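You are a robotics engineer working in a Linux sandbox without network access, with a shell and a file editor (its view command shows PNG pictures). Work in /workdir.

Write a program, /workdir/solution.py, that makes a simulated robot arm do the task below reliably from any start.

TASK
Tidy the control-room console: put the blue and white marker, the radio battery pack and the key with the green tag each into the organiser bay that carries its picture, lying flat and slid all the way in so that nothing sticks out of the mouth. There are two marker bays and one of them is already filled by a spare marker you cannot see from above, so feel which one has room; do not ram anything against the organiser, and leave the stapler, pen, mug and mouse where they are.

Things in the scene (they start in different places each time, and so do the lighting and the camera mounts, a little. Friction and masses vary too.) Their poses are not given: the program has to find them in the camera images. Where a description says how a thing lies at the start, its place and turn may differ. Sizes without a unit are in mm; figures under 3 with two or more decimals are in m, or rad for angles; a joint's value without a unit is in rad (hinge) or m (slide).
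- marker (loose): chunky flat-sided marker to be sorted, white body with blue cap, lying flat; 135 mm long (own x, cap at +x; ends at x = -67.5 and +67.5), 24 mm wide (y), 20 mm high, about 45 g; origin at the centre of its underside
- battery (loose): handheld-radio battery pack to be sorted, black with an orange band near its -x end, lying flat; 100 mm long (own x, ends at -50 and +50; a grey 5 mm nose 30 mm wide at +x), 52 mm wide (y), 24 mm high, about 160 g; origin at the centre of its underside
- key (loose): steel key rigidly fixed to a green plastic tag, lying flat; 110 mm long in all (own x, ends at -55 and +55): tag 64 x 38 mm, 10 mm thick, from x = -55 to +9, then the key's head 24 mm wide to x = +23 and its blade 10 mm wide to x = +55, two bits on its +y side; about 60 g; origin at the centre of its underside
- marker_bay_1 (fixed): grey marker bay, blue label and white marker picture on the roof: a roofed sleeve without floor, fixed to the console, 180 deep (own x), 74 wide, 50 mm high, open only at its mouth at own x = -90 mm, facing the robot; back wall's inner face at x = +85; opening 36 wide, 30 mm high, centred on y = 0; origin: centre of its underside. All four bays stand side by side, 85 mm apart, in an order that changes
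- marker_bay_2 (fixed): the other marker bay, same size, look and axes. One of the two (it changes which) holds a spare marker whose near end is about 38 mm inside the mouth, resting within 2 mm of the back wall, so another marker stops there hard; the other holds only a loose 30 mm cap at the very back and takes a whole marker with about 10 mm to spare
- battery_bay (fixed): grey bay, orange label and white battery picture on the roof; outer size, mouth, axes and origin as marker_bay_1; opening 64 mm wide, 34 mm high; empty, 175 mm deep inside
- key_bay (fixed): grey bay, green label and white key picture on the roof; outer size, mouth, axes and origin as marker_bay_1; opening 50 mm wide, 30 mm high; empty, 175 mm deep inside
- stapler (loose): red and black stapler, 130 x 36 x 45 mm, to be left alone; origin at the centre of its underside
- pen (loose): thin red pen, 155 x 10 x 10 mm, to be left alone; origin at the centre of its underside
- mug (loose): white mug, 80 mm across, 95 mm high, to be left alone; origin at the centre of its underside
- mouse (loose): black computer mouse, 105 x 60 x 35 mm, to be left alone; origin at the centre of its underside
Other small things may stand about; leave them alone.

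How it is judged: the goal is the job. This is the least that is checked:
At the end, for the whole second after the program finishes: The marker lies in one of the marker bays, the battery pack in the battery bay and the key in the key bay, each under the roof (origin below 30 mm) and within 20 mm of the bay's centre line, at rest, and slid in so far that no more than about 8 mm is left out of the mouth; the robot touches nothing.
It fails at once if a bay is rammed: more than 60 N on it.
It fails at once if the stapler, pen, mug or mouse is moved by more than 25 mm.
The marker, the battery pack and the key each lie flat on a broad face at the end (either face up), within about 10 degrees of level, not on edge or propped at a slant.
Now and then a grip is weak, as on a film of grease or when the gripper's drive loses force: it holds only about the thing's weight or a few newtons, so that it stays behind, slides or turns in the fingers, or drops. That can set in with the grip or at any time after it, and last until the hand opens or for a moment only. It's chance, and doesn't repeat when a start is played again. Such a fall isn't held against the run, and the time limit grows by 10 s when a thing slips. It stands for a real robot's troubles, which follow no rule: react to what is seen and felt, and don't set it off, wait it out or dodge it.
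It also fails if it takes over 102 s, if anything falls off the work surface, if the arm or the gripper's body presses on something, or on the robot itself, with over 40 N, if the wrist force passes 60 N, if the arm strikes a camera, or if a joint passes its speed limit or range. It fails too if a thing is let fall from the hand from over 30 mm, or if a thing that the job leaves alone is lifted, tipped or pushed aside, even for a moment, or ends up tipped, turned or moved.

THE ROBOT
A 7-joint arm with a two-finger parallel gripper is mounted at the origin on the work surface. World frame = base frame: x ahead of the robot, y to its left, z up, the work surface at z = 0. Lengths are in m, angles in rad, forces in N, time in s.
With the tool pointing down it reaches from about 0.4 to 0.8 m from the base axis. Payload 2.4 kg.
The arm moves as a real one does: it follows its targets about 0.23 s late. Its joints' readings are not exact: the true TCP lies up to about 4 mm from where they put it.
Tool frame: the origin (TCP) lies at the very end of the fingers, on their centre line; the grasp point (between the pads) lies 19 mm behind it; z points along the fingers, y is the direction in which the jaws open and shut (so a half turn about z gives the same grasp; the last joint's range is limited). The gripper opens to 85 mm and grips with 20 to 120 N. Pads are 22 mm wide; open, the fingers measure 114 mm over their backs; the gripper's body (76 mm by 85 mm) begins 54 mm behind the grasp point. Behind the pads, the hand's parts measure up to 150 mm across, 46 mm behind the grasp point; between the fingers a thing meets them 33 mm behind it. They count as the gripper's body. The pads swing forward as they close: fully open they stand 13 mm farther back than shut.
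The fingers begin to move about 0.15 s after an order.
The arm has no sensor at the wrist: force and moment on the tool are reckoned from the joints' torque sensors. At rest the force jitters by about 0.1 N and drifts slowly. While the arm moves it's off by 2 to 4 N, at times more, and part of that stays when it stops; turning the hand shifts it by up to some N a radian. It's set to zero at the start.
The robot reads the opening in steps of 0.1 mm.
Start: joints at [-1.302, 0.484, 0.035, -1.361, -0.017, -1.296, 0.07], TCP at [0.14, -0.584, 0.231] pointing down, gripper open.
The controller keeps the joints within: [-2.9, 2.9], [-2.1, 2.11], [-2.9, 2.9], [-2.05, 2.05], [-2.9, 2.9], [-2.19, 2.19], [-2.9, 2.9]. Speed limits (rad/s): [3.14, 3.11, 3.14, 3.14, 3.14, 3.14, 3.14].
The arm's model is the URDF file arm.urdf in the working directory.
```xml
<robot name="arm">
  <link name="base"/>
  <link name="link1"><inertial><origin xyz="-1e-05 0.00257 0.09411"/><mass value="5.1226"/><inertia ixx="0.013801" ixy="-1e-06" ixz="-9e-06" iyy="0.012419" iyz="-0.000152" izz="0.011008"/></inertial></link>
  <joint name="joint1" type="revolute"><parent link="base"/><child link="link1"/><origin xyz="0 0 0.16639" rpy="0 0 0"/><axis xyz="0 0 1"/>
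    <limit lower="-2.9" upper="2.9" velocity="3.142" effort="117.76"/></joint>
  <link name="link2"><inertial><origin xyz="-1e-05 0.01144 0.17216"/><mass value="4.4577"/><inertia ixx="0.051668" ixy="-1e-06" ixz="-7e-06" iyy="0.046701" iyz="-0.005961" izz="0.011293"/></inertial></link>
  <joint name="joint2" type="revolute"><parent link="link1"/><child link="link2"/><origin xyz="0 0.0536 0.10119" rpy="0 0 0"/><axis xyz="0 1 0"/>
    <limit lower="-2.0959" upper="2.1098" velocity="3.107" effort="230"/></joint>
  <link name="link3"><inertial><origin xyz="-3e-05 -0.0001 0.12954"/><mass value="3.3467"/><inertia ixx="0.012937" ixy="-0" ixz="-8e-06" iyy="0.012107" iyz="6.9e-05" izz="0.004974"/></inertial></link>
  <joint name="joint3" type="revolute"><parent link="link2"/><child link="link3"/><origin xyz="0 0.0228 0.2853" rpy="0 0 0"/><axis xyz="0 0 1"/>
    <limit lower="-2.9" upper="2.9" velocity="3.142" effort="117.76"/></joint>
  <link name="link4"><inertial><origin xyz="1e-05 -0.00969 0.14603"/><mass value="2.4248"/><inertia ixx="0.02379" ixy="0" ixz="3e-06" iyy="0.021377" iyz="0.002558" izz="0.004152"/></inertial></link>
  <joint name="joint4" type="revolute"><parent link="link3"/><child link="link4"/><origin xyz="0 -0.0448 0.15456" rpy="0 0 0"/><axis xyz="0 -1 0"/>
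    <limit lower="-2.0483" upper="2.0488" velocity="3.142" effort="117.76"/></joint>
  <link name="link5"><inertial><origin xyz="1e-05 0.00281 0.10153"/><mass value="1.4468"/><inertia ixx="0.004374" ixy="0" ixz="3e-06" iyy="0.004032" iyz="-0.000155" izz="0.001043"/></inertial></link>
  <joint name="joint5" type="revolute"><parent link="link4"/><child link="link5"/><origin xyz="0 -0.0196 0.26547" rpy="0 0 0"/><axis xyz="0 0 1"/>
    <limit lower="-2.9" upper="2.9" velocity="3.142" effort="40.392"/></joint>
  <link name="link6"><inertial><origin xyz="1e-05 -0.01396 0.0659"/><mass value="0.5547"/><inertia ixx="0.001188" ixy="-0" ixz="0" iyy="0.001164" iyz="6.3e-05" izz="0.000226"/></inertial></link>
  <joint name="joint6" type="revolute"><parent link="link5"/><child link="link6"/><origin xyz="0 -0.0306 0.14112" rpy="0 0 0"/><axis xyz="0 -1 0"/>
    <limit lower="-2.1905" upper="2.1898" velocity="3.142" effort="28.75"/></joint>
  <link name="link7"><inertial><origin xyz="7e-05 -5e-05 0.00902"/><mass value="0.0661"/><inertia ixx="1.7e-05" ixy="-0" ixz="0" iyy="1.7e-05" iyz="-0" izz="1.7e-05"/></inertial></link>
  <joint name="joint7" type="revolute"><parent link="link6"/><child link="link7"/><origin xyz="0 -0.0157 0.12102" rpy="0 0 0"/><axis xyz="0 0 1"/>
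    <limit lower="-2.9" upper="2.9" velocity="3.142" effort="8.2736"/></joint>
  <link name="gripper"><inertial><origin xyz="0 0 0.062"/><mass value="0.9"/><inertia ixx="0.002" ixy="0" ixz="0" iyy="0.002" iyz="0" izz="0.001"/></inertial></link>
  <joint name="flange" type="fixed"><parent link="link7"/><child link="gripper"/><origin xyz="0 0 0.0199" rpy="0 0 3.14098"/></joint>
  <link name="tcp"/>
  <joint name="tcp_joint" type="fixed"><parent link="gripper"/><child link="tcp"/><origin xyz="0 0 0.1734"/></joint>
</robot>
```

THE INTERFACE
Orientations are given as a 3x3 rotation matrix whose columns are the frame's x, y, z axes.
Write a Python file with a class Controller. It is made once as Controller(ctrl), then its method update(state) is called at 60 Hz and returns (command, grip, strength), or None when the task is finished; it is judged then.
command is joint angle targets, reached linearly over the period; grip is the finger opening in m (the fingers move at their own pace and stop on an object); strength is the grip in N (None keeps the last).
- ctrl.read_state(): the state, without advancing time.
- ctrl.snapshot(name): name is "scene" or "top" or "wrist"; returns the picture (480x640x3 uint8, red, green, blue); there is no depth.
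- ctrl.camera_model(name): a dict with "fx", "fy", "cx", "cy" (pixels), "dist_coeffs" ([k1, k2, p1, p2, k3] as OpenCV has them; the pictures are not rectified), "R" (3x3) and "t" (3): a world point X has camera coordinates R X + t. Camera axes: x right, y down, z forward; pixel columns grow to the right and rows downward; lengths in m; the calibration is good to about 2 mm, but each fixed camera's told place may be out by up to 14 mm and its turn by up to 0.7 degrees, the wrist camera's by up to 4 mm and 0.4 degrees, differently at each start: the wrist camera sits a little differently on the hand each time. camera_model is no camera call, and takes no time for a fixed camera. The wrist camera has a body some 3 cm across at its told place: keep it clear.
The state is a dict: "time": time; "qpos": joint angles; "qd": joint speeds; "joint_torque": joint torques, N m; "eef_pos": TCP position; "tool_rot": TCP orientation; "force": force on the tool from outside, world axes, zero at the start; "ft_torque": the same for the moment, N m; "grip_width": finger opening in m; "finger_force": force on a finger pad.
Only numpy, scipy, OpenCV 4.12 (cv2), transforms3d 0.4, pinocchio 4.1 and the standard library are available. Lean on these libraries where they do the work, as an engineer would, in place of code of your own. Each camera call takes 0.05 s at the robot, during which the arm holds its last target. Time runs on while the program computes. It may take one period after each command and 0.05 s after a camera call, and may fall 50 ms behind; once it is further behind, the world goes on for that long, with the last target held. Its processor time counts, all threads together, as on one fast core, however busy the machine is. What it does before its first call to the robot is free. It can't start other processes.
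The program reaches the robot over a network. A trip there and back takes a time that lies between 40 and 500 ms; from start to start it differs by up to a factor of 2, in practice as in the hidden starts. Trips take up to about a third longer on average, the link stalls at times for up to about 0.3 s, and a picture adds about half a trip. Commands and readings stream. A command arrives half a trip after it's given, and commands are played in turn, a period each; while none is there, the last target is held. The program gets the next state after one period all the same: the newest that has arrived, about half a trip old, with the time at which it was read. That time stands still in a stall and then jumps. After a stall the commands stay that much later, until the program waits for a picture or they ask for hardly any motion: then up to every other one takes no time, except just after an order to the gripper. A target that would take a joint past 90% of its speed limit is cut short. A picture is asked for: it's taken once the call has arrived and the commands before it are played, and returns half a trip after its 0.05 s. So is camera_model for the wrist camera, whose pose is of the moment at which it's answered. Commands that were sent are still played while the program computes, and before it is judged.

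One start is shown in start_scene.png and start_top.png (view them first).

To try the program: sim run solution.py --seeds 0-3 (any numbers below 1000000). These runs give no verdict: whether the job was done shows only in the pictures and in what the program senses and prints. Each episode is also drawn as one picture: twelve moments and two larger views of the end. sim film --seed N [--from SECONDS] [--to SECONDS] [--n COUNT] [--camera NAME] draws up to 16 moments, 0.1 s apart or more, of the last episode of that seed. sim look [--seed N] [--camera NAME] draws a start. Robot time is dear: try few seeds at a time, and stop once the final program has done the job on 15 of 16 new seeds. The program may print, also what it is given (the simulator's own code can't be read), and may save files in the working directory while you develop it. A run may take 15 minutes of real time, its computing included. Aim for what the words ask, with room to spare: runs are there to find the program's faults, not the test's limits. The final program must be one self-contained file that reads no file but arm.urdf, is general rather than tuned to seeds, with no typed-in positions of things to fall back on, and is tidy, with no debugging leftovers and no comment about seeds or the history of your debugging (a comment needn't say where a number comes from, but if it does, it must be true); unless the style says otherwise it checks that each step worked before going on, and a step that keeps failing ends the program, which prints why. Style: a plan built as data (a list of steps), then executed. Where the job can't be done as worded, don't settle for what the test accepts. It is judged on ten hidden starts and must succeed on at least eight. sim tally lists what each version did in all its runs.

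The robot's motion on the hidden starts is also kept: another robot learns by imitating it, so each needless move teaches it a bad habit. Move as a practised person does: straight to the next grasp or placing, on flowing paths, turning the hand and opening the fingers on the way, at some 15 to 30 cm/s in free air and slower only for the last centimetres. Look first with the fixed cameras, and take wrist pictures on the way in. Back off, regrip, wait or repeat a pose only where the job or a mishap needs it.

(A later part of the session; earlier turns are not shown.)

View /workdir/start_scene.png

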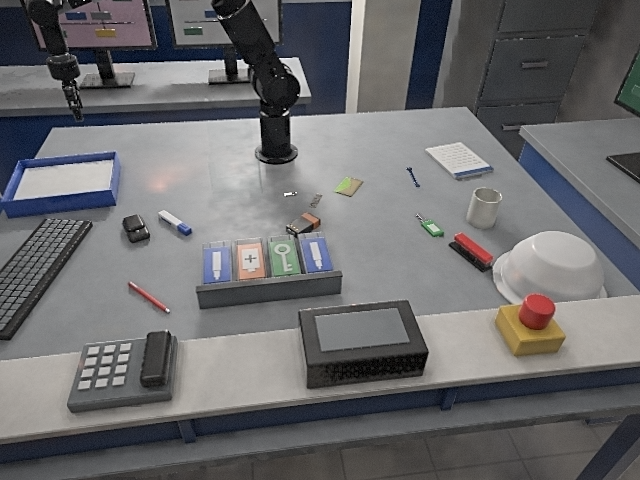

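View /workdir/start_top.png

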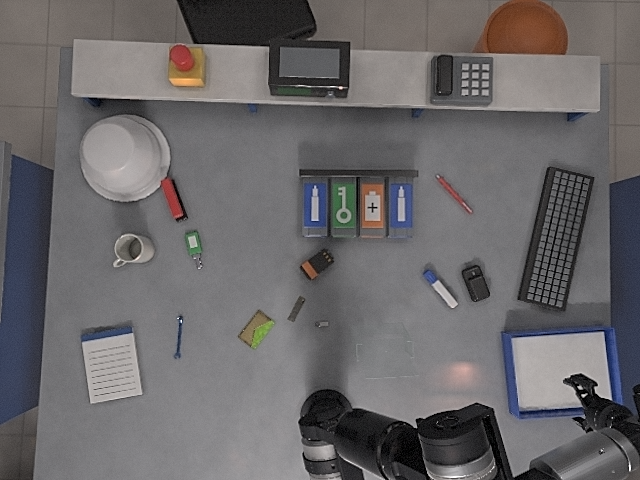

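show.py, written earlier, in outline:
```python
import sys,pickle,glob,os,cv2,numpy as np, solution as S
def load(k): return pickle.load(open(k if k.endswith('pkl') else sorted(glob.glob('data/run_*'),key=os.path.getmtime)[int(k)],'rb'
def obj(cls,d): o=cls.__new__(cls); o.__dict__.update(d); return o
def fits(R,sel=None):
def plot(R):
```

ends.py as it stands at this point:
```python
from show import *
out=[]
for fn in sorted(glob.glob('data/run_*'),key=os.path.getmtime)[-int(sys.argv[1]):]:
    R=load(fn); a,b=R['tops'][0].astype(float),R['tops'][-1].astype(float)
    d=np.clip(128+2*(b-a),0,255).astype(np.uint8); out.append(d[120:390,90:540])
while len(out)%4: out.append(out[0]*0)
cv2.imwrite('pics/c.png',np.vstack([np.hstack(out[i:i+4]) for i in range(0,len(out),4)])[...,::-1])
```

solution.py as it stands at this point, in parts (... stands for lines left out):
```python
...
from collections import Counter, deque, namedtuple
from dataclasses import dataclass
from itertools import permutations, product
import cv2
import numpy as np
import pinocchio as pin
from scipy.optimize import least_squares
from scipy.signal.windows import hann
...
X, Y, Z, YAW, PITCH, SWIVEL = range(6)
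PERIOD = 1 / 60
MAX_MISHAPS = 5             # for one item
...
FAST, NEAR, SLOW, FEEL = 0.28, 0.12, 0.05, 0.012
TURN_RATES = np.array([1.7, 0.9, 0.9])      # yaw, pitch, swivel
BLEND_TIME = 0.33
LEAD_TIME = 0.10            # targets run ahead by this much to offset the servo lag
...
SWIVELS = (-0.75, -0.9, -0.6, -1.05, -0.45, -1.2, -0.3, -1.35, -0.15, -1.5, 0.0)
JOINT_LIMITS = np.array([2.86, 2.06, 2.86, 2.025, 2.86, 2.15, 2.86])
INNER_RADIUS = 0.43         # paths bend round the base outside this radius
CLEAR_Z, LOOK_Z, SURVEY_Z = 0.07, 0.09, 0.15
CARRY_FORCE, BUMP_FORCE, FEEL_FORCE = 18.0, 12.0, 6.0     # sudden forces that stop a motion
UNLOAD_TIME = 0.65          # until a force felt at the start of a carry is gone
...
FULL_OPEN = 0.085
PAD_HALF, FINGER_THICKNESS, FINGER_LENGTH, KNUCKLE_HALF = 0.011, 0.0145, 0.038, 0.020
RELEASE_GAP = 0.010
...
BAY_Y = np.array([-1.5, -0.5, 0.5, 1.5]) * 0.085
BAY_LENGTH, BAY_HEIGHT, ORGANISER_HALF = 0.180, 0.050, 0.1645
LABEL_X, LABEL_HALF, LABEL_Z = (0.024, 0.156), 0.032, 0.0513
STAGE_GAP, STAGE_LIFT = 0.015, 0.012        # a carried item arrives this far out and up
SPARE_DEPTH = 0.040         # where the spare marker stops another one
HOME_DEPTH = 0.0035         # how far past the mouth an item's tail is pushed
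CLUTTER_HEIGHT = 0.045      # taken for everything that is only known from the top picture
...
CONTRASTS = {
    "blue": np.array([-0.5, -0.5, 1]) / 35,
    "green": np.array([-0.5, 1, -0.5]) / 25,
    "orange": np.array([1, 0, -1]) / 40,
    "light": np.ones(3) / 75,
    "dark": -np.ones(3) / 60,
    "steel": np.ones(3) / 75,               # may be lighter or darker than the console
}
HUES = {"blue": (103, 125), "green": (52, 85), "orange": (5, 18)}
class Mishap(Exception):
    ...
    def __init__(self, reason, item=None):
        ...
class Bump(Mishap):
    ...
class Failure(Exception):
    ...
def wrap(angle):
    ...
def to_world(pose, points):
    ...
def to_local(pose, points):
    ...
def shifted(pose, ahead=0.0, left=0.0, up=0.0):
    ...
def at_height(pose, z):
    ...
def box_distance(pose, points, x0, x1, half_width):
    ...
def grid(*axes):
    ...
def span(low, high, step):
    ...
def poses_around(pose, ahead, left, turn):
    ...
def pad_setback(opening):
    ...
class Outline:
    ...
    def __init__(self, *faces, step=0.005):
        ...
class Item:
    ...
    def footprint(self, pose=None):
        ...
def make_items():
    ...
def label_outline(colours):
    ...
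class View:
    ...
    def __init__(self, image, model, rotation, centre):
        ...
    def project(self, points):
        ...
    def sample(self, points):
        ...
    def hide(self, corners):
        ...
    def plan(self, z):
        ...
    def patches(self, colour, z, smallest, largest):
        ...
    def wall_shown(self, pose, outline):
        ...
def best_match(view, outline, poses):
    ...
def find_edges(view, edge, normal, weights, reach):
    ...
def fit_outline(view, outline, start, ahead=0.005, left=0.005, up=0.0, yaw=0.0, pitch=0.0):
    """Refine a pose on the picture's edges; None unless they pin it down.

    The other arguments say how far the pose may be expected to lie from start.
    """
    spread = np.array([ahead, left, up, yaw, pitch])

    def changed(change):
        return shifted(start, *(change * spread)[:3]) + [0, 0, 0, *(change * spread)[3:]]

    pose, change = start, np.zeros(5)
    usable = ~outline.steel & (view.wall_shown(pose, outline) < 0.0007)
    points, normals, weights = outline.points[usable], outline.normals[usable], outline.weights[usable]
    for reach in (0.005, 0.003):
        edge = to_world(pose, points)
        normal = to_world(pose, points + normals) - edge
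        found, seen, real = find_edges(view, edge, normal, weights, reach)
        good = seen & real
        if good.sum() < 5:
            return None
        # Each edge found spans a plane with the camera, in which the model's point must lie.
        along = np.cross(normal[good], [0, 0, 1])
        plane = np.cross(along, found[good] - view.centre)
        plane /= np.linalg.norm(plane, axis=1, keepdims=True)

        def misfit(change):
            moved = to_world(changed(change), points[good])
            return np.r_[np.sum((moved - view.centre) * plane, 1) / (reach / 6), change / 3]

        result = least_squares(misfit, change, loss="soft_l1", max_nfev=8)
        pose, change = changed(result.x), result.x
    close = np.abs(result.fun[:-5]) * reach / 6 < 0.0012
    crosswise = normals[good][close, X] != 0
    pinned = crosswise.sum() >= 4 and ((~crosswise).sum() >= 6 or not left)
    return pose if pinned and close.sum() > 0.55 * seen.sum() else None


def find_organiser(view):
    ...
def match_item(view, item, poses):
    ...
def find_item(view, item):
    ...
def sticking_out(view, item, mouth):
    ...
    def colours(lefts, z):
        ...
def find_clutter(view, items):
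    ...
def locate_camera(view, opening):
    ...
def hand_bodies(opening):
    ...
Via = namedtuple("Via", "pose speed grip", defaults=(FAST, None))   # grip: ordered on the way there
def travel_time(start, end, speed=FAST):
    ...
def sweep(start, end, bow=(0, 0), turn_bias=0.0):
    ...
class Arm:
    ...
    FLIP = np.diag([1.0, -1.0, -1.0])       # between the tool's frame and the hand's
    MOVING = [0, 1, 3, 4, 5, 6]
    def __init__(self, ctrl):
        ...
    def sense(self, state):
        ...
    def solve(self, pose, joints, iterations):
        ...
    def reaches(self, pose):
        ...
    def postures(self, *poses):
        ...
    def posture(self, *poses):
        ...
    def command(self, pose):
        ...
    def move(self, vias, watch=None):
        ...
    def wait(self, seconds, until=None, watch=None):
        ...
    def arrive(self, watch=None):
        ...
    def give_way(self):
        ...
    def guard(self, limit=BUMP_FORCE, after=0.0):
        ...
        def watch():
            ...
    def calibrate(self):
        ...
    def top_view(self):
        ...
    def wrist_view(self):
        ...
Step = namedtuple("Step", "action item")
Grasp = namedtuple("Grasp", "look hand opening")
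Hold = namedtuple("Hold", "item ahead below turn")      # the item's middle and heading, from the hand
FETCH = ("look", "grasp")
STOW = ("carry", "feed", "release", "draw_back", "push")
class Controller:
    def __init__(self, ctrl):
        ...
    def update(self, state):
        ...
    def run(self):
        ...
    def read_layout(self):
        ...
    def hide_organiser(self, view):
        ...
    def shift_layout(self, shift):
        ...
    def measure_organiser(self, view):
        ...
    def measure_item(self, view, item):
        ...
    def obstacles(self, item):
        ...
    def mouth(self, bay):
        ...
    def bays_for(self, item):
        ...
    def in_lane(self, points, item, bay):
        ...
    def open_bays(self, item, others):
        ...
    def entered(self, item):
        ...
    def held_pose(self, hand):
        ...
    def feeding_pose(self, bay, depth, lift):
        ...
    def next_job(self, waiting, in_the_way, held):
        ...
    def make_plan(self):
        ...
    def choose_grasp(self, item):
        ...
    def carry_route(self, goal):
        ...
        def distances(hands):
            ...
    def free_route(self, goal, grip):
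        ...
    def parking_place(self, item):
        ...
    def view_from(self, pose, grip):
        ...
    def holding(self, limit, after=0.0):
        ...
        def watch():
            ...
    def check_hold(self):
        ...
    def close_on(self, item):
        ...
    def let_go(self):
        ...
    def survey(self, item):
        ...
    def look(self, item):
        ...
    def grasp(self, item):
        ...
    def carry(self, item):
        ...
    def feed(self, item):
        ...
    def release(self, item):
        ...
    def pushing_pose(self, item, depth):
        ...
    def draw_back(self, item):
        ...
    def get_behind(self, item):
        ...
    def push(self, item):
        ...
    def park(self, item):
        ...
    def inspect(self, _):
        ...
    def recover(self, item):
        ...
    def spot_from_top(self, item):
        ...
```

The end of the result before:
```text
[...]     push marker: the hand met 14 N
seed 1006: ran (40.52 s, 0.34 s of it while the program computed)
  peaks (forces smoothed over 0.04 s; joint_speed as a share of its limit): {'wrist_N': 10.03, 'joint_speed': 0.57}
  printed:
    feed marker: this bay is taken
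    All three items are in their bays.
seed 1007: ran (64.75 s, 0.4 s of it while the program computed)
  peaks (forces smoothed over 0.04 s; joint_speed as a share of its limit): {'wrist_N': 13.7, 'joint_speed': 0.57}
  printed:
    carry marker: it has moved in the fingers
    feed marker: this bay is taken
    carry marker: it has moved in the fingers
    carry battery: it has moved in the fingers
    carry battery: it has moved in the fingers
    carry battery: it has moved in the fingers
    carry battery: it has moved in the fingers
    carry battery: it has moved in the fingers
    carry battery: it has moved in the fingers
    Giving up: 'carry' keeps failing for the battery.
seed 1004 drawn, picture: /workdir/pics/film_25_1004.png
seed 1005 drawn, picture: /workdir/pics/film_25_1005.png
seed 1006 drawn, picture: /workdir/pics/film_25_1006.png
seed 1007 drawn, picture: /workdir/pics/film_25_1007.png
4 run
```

```bash
cd /workdir; sim film --seed 1005 --from 5.5 --to 15.6 --n 16 --camera wrist; sim film --seed 1007 --from 20 --to 50 --n 16 --camera wrist
```

View /workdir/pics/film_25_1005.png

View /workdir/pics/film_25_1007.png

```text
picture: /workdir/pics/part_1_1005.png
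picture: /workdir/pics/part_2_1007.png
```

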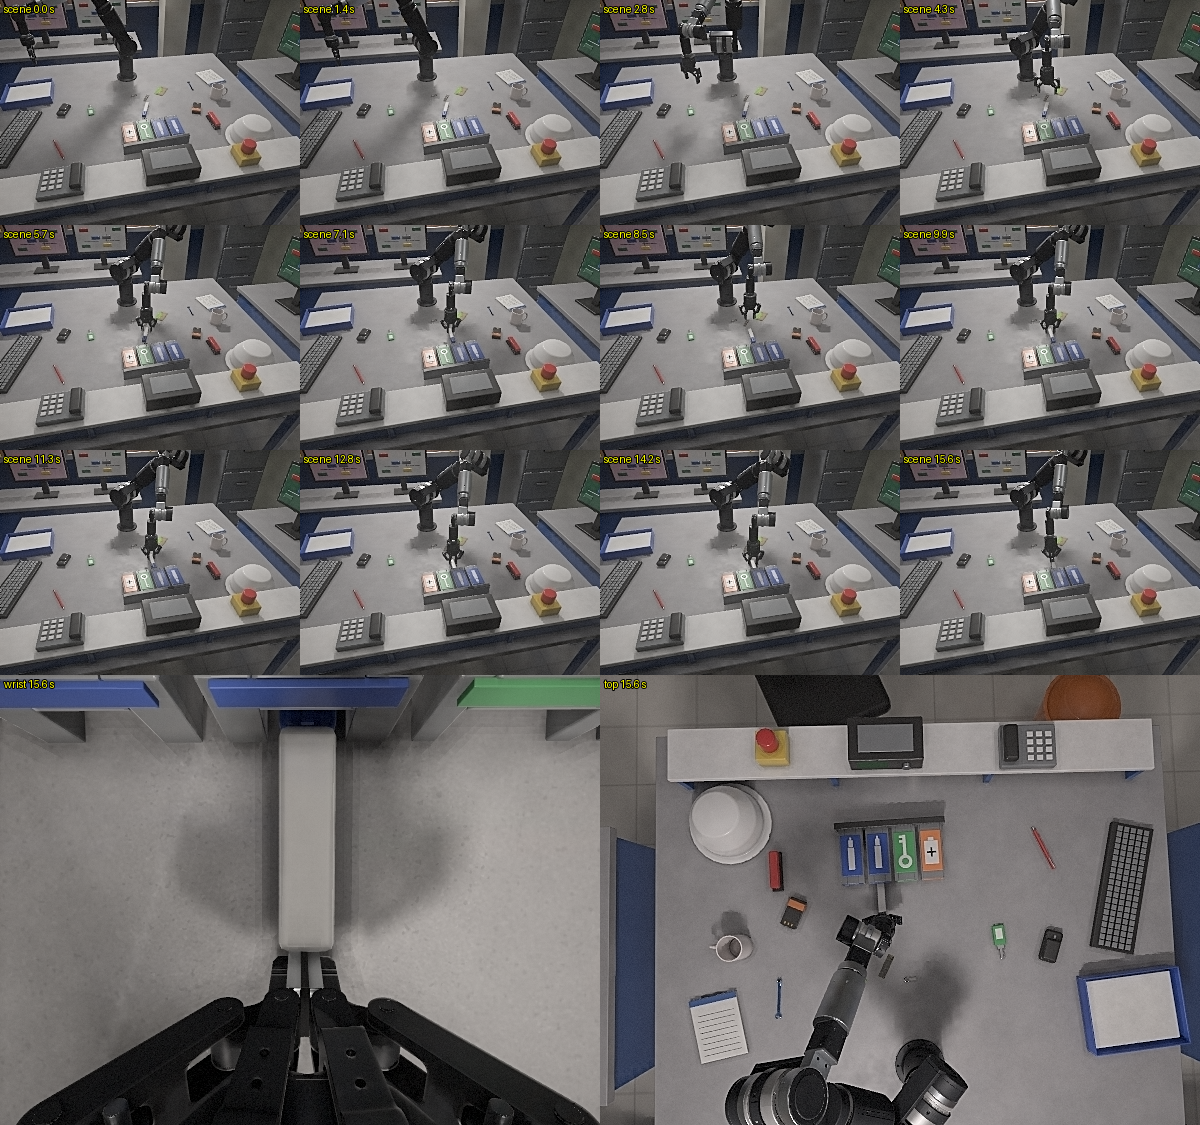

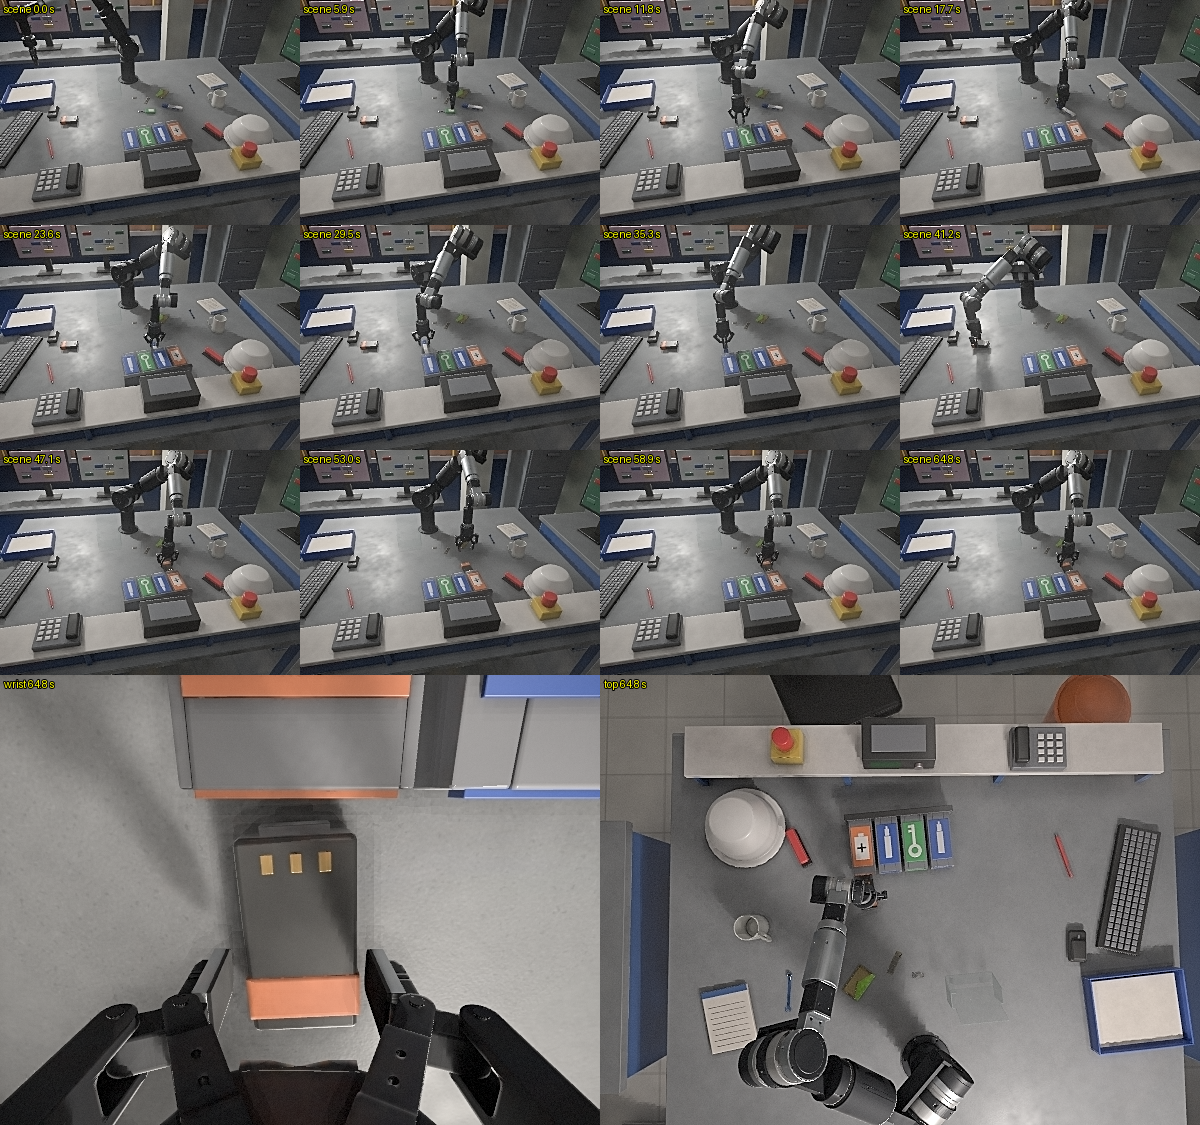

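View /workdir/pics/part_1_1005.png

```bash
cd /workdir; sim film --seed 1005 --from 11.5 --to 14.2 --n 9 --camera wrist; cat > x4.py <<'E'
MAX_MISHAPS=3
E
python3 mkdev.py x4.py; sim run dev.py --seeds 1005; sim run dev.py --seeds 1007
```

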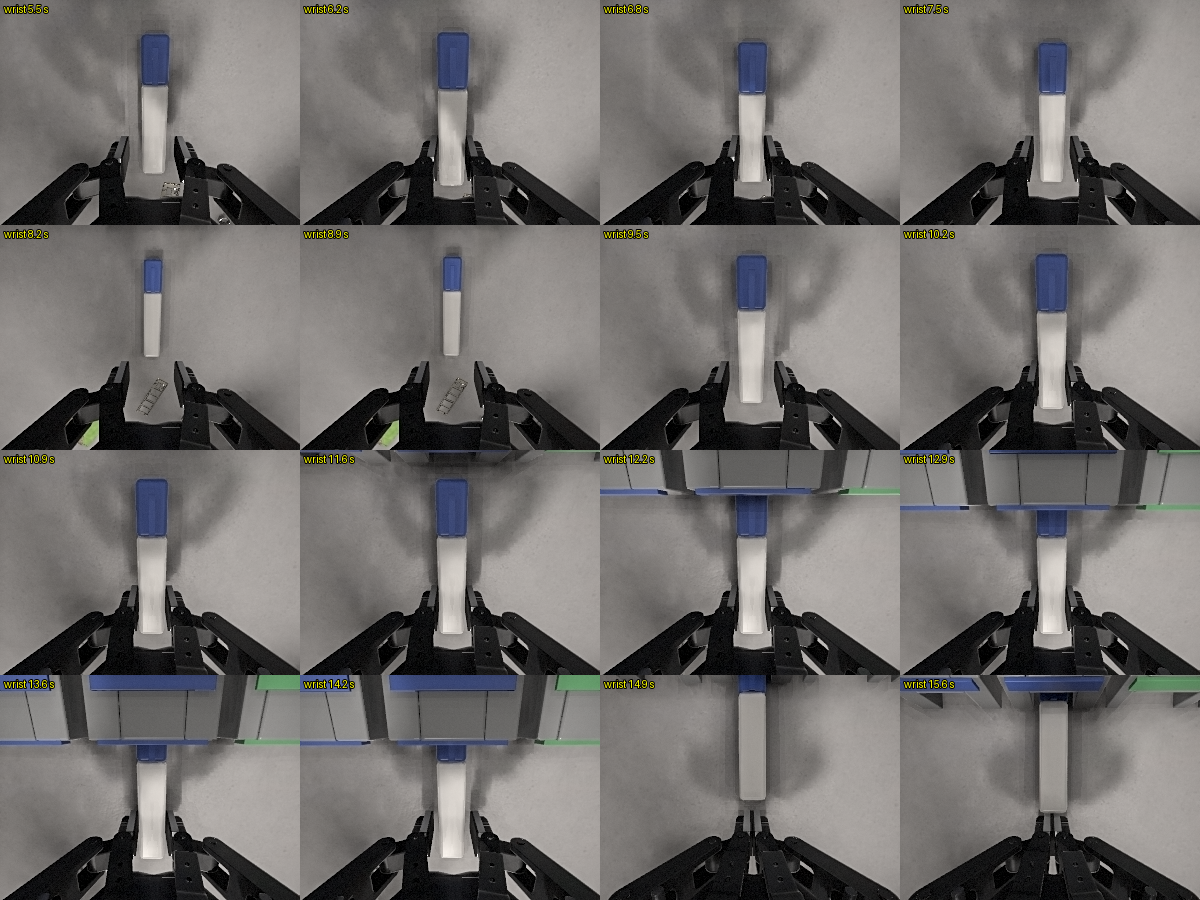

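```text
picture: /workdir/pics/part_3_1005.png
seed 1005: stopped at 11.90 s: the force at the wrist passed 60 N (11.9 s, 0.33 s of it while the program computed)
  peaks (forces smoothed over 0.04 s; joint_speed as a share of its limit): {'wrist_N': 60.18, 'joint_speed': 0.36}
  printed:
      org [0.5634 0.071  0.0019 0.042  0.    ] ('orange', 'green', 'blue', 'blue') cam [0.0782 0.0016 0.1403]
      depth marker 2 51.5 org [0.5634 0.071  0.0019 0.042 ]
    push marker: the hand met 14 N
seed 1005 drawn, picture: /workdir/pics/film_26_1005.png
1 run
seed 1007: ran (46.16 s, 0.43 s of it while the program computed)
  peaks (forces smoothed over 0.04 s; joint_speed as a share of its limit): {'wrist_N': 11.81, 'joint_speed': 0.57}
  printed:
      org [0.6198 0.0713 0.0006 0.0869 0.    ] ('blue', 'green', 'blue', 'orange') cam [ 0.0783 -0.0007  0.1429]
    carry key: it has moved in the fingers
      depth key 1 59.2 org [0.6184 0.0708 0.0003 0.0851]
    feed marker: this bay is taken
      depth marker 0 49.0 org [0.619  0.0705 0.0005 0.0857]
      depth battery 3 40.9 org [0.6177 0.0711 0.0006 0.0853]
    All three items are in their bays.
    0.0 survey key | 4.7 look key | 4.7 grasp key | 6.7 carry key | 8.9 recover key | 10.1 look key | 10.1 grasp key | 11.7 carry key | 12.5 feed key | 14.1 release key | 14.7 draw_back key | 15.6 push key | 17.0 look marker | 19.1 grasp marker | 20.6 carry marker | 22.0 feed marker | 23.8 recover marker | 23.8 carry marker | 25.9 feed marker | 28.4 release marker | 29.1 draw_back marker | 30.0 push marker | 31.6 look battery | 34.2 grasp battery | 35.7 carry battery | 38.6 feed battery | 40.0 release battery | 40.6 draw_back battery | 41.5 push battery | 42.9 inspect 
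    data/run_16026490.pkl
seed 1007 drawn, picture: /workdir/pics/film_27_1007.png
1 run
```

```bash
cd /workdir; python3 show.py data/run_16026490.pkl 2 4 15 16 | grep carry; python3 - <<'E'
from show import *
R=load('data/run_16026490.pkl'); fits(R,[i for i,f in enumerate(R['fits']) if f['step'].startswith('carry')])
E
cp pics/a.png pics/a1.png
cat > x5.py <<'E'
def look(s,i):
    print(s.top_error); raise Failure('stop'); yield
_C.look=look
E
python3 mkdev.py x5.py; sim run dev.py --seeds 1005; python3 show.py -1 2>/dev/null
```

View /workdir/pics/a1.png

View /workdir/pics/a.png

```text
2 carry key 8.3 [0.5525 0.0218 0.0126 0.0718 0.    ] [ 0.0005 -0.0002 -0.0049 -0.0017 -0.0989]
4 carry key 12.2 [0.5565 0.0224 0.0118 0.0848 0.    ] [-0.0017 -0.0003 -0.0005  0.0003  0.0081]
8 carry marker 21.7 [0.5338 0.1071 0.0121 3.2417 0.    ] [-0.002  -0.0007  0.0005 -0.0102 -0.0233]
9 carry marker 25.4 [ 0.5454 -0.0612  0.0125  3.2264  0.    ] [-0.0001 -0.0003  0.001  -0.0035 -0.0313]
13 carry battery 38.4 [0.542  0.1906 0.0121 0.0927 0.    ] [-0.0015 -0.0004 -0.0022  0.0023  0.0265]
0 survey key 4.4 [0.6212 0.0693 0.     0.1    0.    ] [-0.0014  0.002   0.0006 -0.0131  0.    ]
1 survey key 4.4 [ 0.441   0.0819  0.0006 -1.7279  0.    ] [-0.0013  0.0006  0.      0.0081  0.    ]
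2 carry key 8.3 [0.5525 0.0218 0.0126 0.0718 0.    ] [ 0.0005 -0.0002 -0.0049 -0.0017 -0.0989]
3 recover key 9.8 [0.5525 0.0218 0.0006 0.1218 0.    ] [-0.0001 -0.0003  0.     -0.0402  0.    ]
4 carry key 12.2 [0.5565 0.0224 0.0118 0.0848 0.    ] [-0.0017 -0.0003 -0.0005  0.0003  0.0081]
5 release key 14.4 [0.6198 0.0713 0.0006 0.0869 0.    ] [-0.0014 -0.0005 -0.0003 -0.0017  0.    ]
6 release key 14.4 [0.6256 0.0291 0.0003 0.0868 0.    ] [0.0007 0.0001 0.     0.     0.    ]
7 look marker 18.8 [ 0.4258  0.25    0.0003 -1.992   0.    ] [-0.0007 -0.0009  0.     -0.0196  0.    ]
8 carry marker 21.7 [0.5338 0.1071 0.0121 3.2417 0.    ] [-0.002  -0.0007  0.0005 -0.0102 -0.0233]
9 carry marker 25.4 [ 0.5454 -0.0612  0.0125  3.2264  0.    ] [-0.0001 -0.0003  0.001  -0.0035 -0.0313]
10 release marker 28.8 [0.6184 0.0708 0.0003 0.0851 0.    ] [ 0.0005 -0.0003  0.0003  0.0006  0.    ]
11 release marker 28.8 [ 0.6109 -0.0579  0.0005  3.2267  0.    ] [0.0006 0.     0.     0.     0.    ]
12 look battery 34.0 [ 0.4666 -0.3924  0.0005  1.4708  0.    ] [-0.0016  0.0008  0.      0.0304  0.    ]
13 carry battery 38.4 [0.542  0.1906 0.0121 0.0927 0.    ] [-0.0015 -0.0004 -0.0022  0.0023  0.0265]
14 release battery 40.3 [0.619  0.0705 0.0005 0.0857 0.    ] [-0.0012  0.0006  0.     -0.0004  0.    ]
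15 release battery 40.3 [0.5982 0.1963 0.0006 0.0853 0.    ] [-0.0004 -0.      0.      0.      0.    ]
seed 1005: ran (5.95 s, 0.36 s of it while the program computed)
  peaks (forces smoothed over 0.04 s; joint_speed as a share of its limit): {'wrist_N': 1.34, 'joint_speed': 0.28}
  printed:
      org [0.5635 0.0712 0.0012 0.0427 0.    ] ('orange', 'green', 'blue', 'blue') cam [0.0782 0.0016 0.1403]
    [-0.0109  0.0173  0.0012]
    Giving up: stop.
    0.0 survey marker | 4.3 look marker
    data/run_16045250.pkl
seed 1005 drawn, picture: /workdir/pics/film_28_1005.png
1 run
0 survey marker 4.1 [0.5617 0.0714 0.     0.04   0.    ] [ 0.0018 -0.0002  0.0012  0.0027  0.    ]
1 survey marker 4.1 [ 0.4515  0.0767  0.0012 -0.3142  0.    ] [ 0.0012 -0.0019  0.     -0.0204  0.    ]
[('survey marker', 0.317), ('look marker', 0.06)]
```

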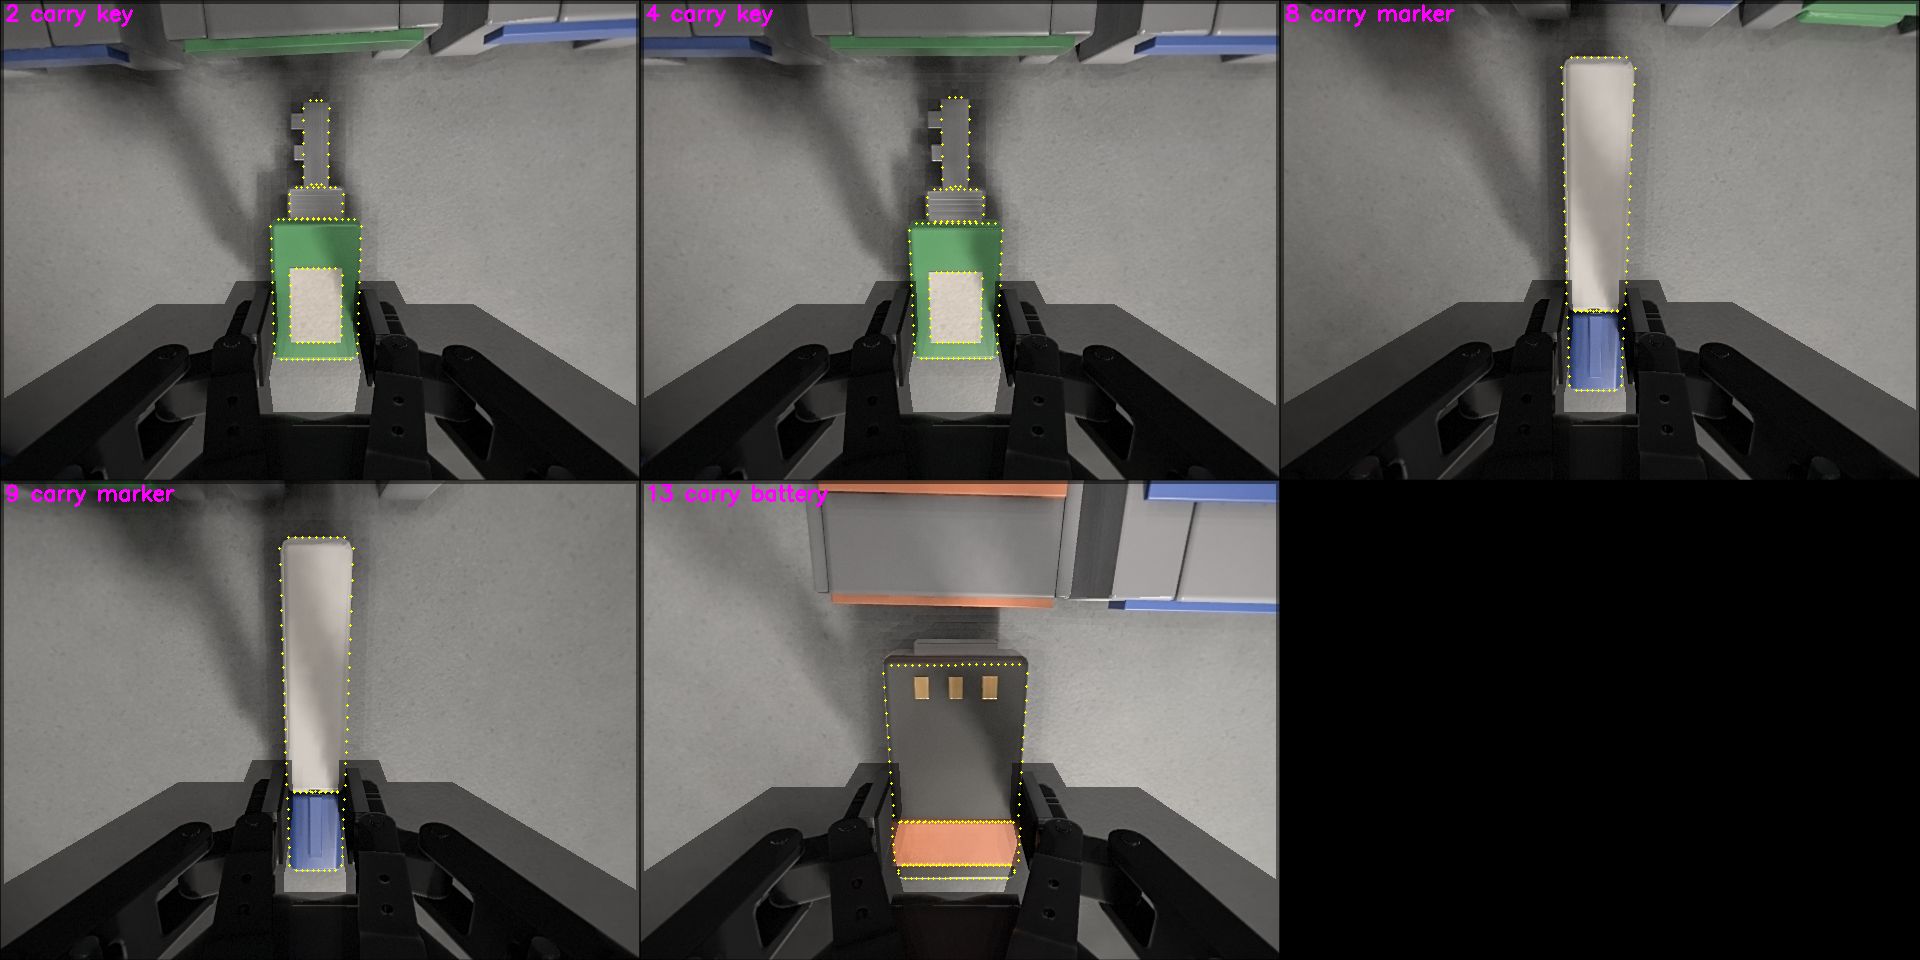

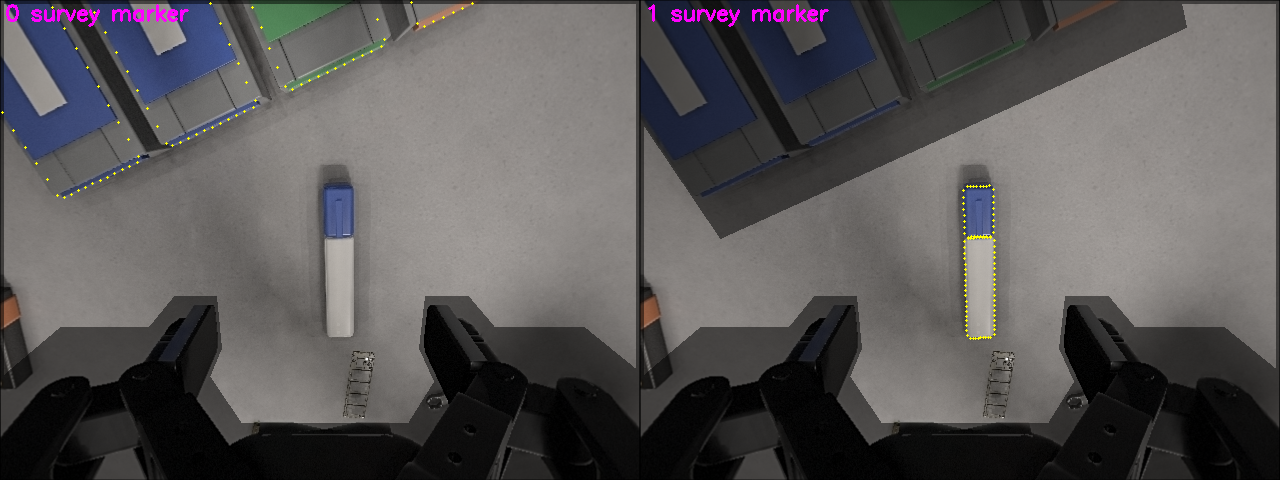

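```bash
cd /workdir; cat > t7.py <<'E'
from show import *
import inspect
src=inspect.getsource(S.fit_outline).replace("    return pose if pinned","    INFO[:]=[int(seen.sum()),int(good.sum()),int(close.sum()),int(crosswise.sum()),int((~crosswise).sum())]\n    return pose if pinned")
S.INFO=[]; exec(src,S.__dict__)
items={i.name:i for i in S.make_items()}
for fn in sorted(glob.glob('data/run_*'),key=os.path.getmtime)[4:]:
    R=load(fn)
    for i,f in enumerate(R['fits']):
        v=obj(S.View,f['view']); step,name=f['step'].split()[0],f['step'].split()[-1]
        if step!=sys.argv[1] or name not in sys.argv[2:] or f['outline']['points'][0,2]>.05: continue
        P=[]; inf=[]
        for d in (-.003,0,.003):
            st=S.shifted(f['start'],d); p=S.fit_outline(v,items[name].outline,st,**f['spread']); inf.append(round(S.INFO[2]/S.INFO[0],2))
            P.append(np.full(5,np.nan) if p is None else p-f['start'])
        P=np.array(P); print(fn[9:-4],i,name,'sc%.2f'%S.best_match(v,items[name].outline,[f['start']])[1],inf,S.INFO,'z',P[:,2]*1000,'pitch',P[:,4])
E
python3 t7.py carry battery;python3 t7.py carry marker; python3 t7.py carry key
```

View /workdir/pics/part_2_1007.png

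```text
15198615 2 battery sc0.80 [0.98, 0.98, 0.99] [116, 115, 115, 96, 19] z [-1.5197 -1.5398 -1.5454] pitch [-0.0324 -0.0328 -0.0329]
15238634 6 battery sc0.79 [1.0, 1.0, 1.0] [104, 104, 104, 88, 16] z [-1.5982 -1.5483 -1.5657] pitch [-0.0167 -0.0177 -0.0163]
15284975 7 battery sc0.79 [0.95, 0.95, 0.95] [116, 110, 110, 90, 20] z [-1.4488 -1.4122 -1.4269] pitch [-0.0257 -0.0261 -0.0261]
15332826 3 battery sc0.80 [1.0, 1.0, 0.89] [116, 103, 103, 83, 20] z [-0.7383 -0.7424 -0.6177] pitch [-0.0335 -0.0334 -0.027 ]
15427334 12 battery sc0.28 [0.89, 0.89, 0.89] [116, 103, 103, 83, 20] z [nan nan nan] pitch [nan nan nan]
15427334 14 battery sc0.85 [1.0, 1.0, 1.0] [106, 106, 106, 90, 16] z [-0.6623 -0.6828 -0.684 ] pitch [0.0176 0.0181 0.0171]
15494979 8 battery sc0.85 [0.99, 1.0, 0.89] [116, 103, 103, 85, 18] z [-0.4604 -0.4914  0.2658] pitch [-0.0283 -0.0279  0.0061]
15494979 10 battery sc0.81 [0.97, 0.97, 0.97] [117, 116, 114, 95, 19] z [-0.4135 -0.391  -0.3736] pitch [-0.0312 -0.0317 -0.032 ]
15649061 11 battery sc0.85 [0.99, 0.99, 0.92] [116, 107, 107, 89, 18] z [-0.3974 -0.4098  0.2043] pitch [-0.0272 -0.027   0.002 ]
15649061 13 battery sc0.82 [0.97, 0.97, 0.97] [116, 115, 112, 93, 19] z [-0.2359 -0.2432 -0.2675] pitch [-0.032  -0.0319 -0.032 ]
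15705283 2 battery sc0.63 [0.29, 0.8, 0.85] [115, 98, 98, 78, 20] z [     nan -11.5399 -13.4313] pitch [    nan  0.0599 -0.0007]
15705283 4 battery sc0.73 [0.92, 0.91, 0.91] [117, 106, 106, 86, 20] z [-1.3114 -1.339  -1.3294] pitch [-0.0072 -0.0096 -0.0096]
15783539 2 battery sc0.83 [1.0, 1.0, 1.0] [117, 117, 117, 97, 20] z [-2.442  -2.4565 -2.449 ] pitch [-0.0295 -0.0294 -0.0292]
15784364 11 battery sc0.81 [0.96, 0.94, 0.95] [107, 107, 102, 87, 15] z [-1.8706 -1.859  -1.8722] pitch [0.0135 0.0138 0.012 ]
16026490 13 battery sc0.79 [0.93, 0.88, 0.93] [108, 100, 100, 92, 8] z [33.376  -2.2439 32.4169] pitch [0.253  0.0265 0.2486]
15198615 10 marker sc0.71 [0.83, 0.83, 0.85] [66, 60, 56, 30, 26] z [-0.7208 -0.6746 -0.7306] pitch [-0.0247 -0.0274 -0.0262]
15238634 2 marker sc0.85 [0.63, 1.0, 1.0] [66, 66, 66, 34, 32] z [5.0848 1.1058 1.111 ] pitch [ 0.0507 -0.0288 -0.0291]
15284975 2 marker sc0.75 [0.92, 0.92, 0.92] [64, 59, 59, 34, 25] z [ 0.0177  0.0047 -0.0128] pitch [0.0078 0.0071 0.007 ]
15284975 3 marker sc0.75 [0.92, 0.92, 0.92] [64, 59, 59, 34, 25] z [-0.1458 -0.1951 -0.0821] pitch [0.009  0.008  0.0097]
15332826 11 marker sc0.79 [0.8, 0.92, 0.92] [66, 62, 61, 34, 27] z [-2.8388 -0.1318 -0.1082] pitch [-0.0114 -0.0191 -0.0202]
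15427334 3 marker sc0.76 [0.89, 0.89, 0.91] [65, 59, 59, 34, 25] z [-2.0221 -2.0147 -2.0642] pitch [-0.0036 -0.0034 -0.0046]
15494979 2 marker sc0.74 [0.95, 0.94, 0.97] [66, 65, 64, 33, 31] z [-1.2778 -1.2753 -1.3193] pitch [-0.0145 -0.0159 -0.0125]
15494979 4 marker sc0.74 [0.87, 0.88, 0.88] [67, 60, 59, 33, 26] z [0.1034 0.2732 0.1818] pitch [-0.0134 -0.0171 -0.0162]
15649061 2 marker sc0.80 [0.93, 0.91, 0.94] [66, 65, 62, 31, 31] z [-5.2941 -5.2373 -5.2652] pitch [0.0789 0.0777 0.0794]
15649061 4 marker sc0.76 [0.89, 0.86, 0.88] [66, 59, 58, 32, 26] z [-0.5568 -0.5125 -0.4534] pitch [-0.0257 -0.0269 -0.0269]
15649061 7 marker sc0.73 [0.94, 0.92, 0.92] [64, 60, 59, 33, 26] z [-4.7565 -4.5857 -4.6011] pitch [0.0719 0.0666 0.068 ]
15705283 13 marker sc0.67 [0.81, 0.81, 0.99] [70, 69, 69, 33, 36] z [-10.08   -10.5232 -10.713 ] pitch [-0.0311 -0.0274 -0.0137]
15705283 15 marker sc0.84 [0.98, 0.98, 0.98] [66, 66, 65, 33, 32] z [0.6858 0.526  0.5484] pitch [-0.0239 -0.0211 -0.0219]
15783539 6 marker sc0.79 [0.94, 0.94, 0.94] [66, 63, 62, 34, 28] z [-0.4051 -0.3894 -0.396 ] pitch [-0.0056 -0.0057 -0.0056]
15784364 6 marker sc0.80 [1.0, 1.0, 1.0] [64, 64, 64, 34, 30] z [-0.2147 -0.2876 -0.2107] pitch [0.0064 0.0051 0.0062]
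15784364 7 marker sc0.81 [1.0, 1.0, 1.0] [64, 64, 64, 34, 30] z [-0.0768 -0.0471 -0.2355] pitch [0.0102 0.0105 0.0068]
16026490 8 marker sc0.82 [0.91, 0.88, 0.89] [65, 59, 58, 32, 26] z [0.4518 0.5489 0.3199] pitch [-0.019  -0.0233 -0.0175]
16026490 9 marker sc0.80 [0.94, 0.91, 0.92] [66, 62, 61, 33, 28] z [0.8758 0.9701 0.893 ] pitch [-0.0305 -0.0313 -0.0301]
15198615 6 key sc0.75 [1.0, 1.0, 1.0] [54, 54, 54, 30, 24] z [-0.8571 -0.1678 -0.306 ] pitch [-0.0113 -0.0063 -0.007 ]
15238634 10 key sc0.84 [1.0, 1.0, 1.0] [54, 54, 54, 30, 24] z [1.0452 0.7398 0.846 ] pitch [0.007  0.005  0.0036]
15284975 11 key sc0.81 [1.0, 1.0, 1.0] [54, 54, 54, 30, 24] z [-0.7132 -0.5915 -0.8518] pitch [ 0.002   0.0034 -0.0003]
15332826 7 key sc0.86 [1.0, 1.0, 1.0] [54, 54, 54, 30, 24] z [-0.3311  0.0266 -0.3069] pitch [0.0092 0.0128 0.0099]
15427334 8 key sc0.76 [1.0, 1.0, 0.79] [56, 44, 44, 22, 22] z [-0.5007 -0.4728 -0.5967] pitch [0.0084 0.0075 0.0365]
15494979 14 key sc0.82 [1.0, 1.0, 1.0] [54, 54, 54, 30, 24] z [-0.711  -0.339  -0.4224] pitch [-0.0005  0.0012  0.0013]
15649061 17 key sc0.81 [1.0, 1.0, 1.0] [54, 54, 54, 30, 24] z [-0.4287 -0.1229 -0.255 ] pitch [-0.0011  0.0012 -0.0006]
15705283 9 key sc0.86 [1.0, 1.0, 1.0] [54, 54, 54, 30, 24] z [0.516  0.6767 0.0369] pitch [0.0076 0.0101 0.0034]
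15783539 10 key sc0.86 [1.0, 1.0, 1.0] [54, 54, 54, 30, 24] z [ 0.2023 -0.0117 -0.2592] pitch [-0.0052 -0.0078 -0.0104]
15784364 2 key sc0.80 [1.0, 1.0, 1.0] [54, 54, 54, 30, 24] z [-0.9391 -0.6043 -0.858 ] pitch [0.0049 0.0054 0.0032]
16026490 2 key sc0.79 [1.0, 1.0, 1.0] [54, 54, 54, 30, 24] z [-5.0751 -4.9368 -4.8032] pitch [-0.099  -0.0989 -0.0963]
16026490 4 key sc0.86 [1.0, 1.0, 1.0] [54, 54, 54, 30, 24] z [-0.186  -0.5036 -0.4347] pitch [0.0119 0.0081 0.0085]
```

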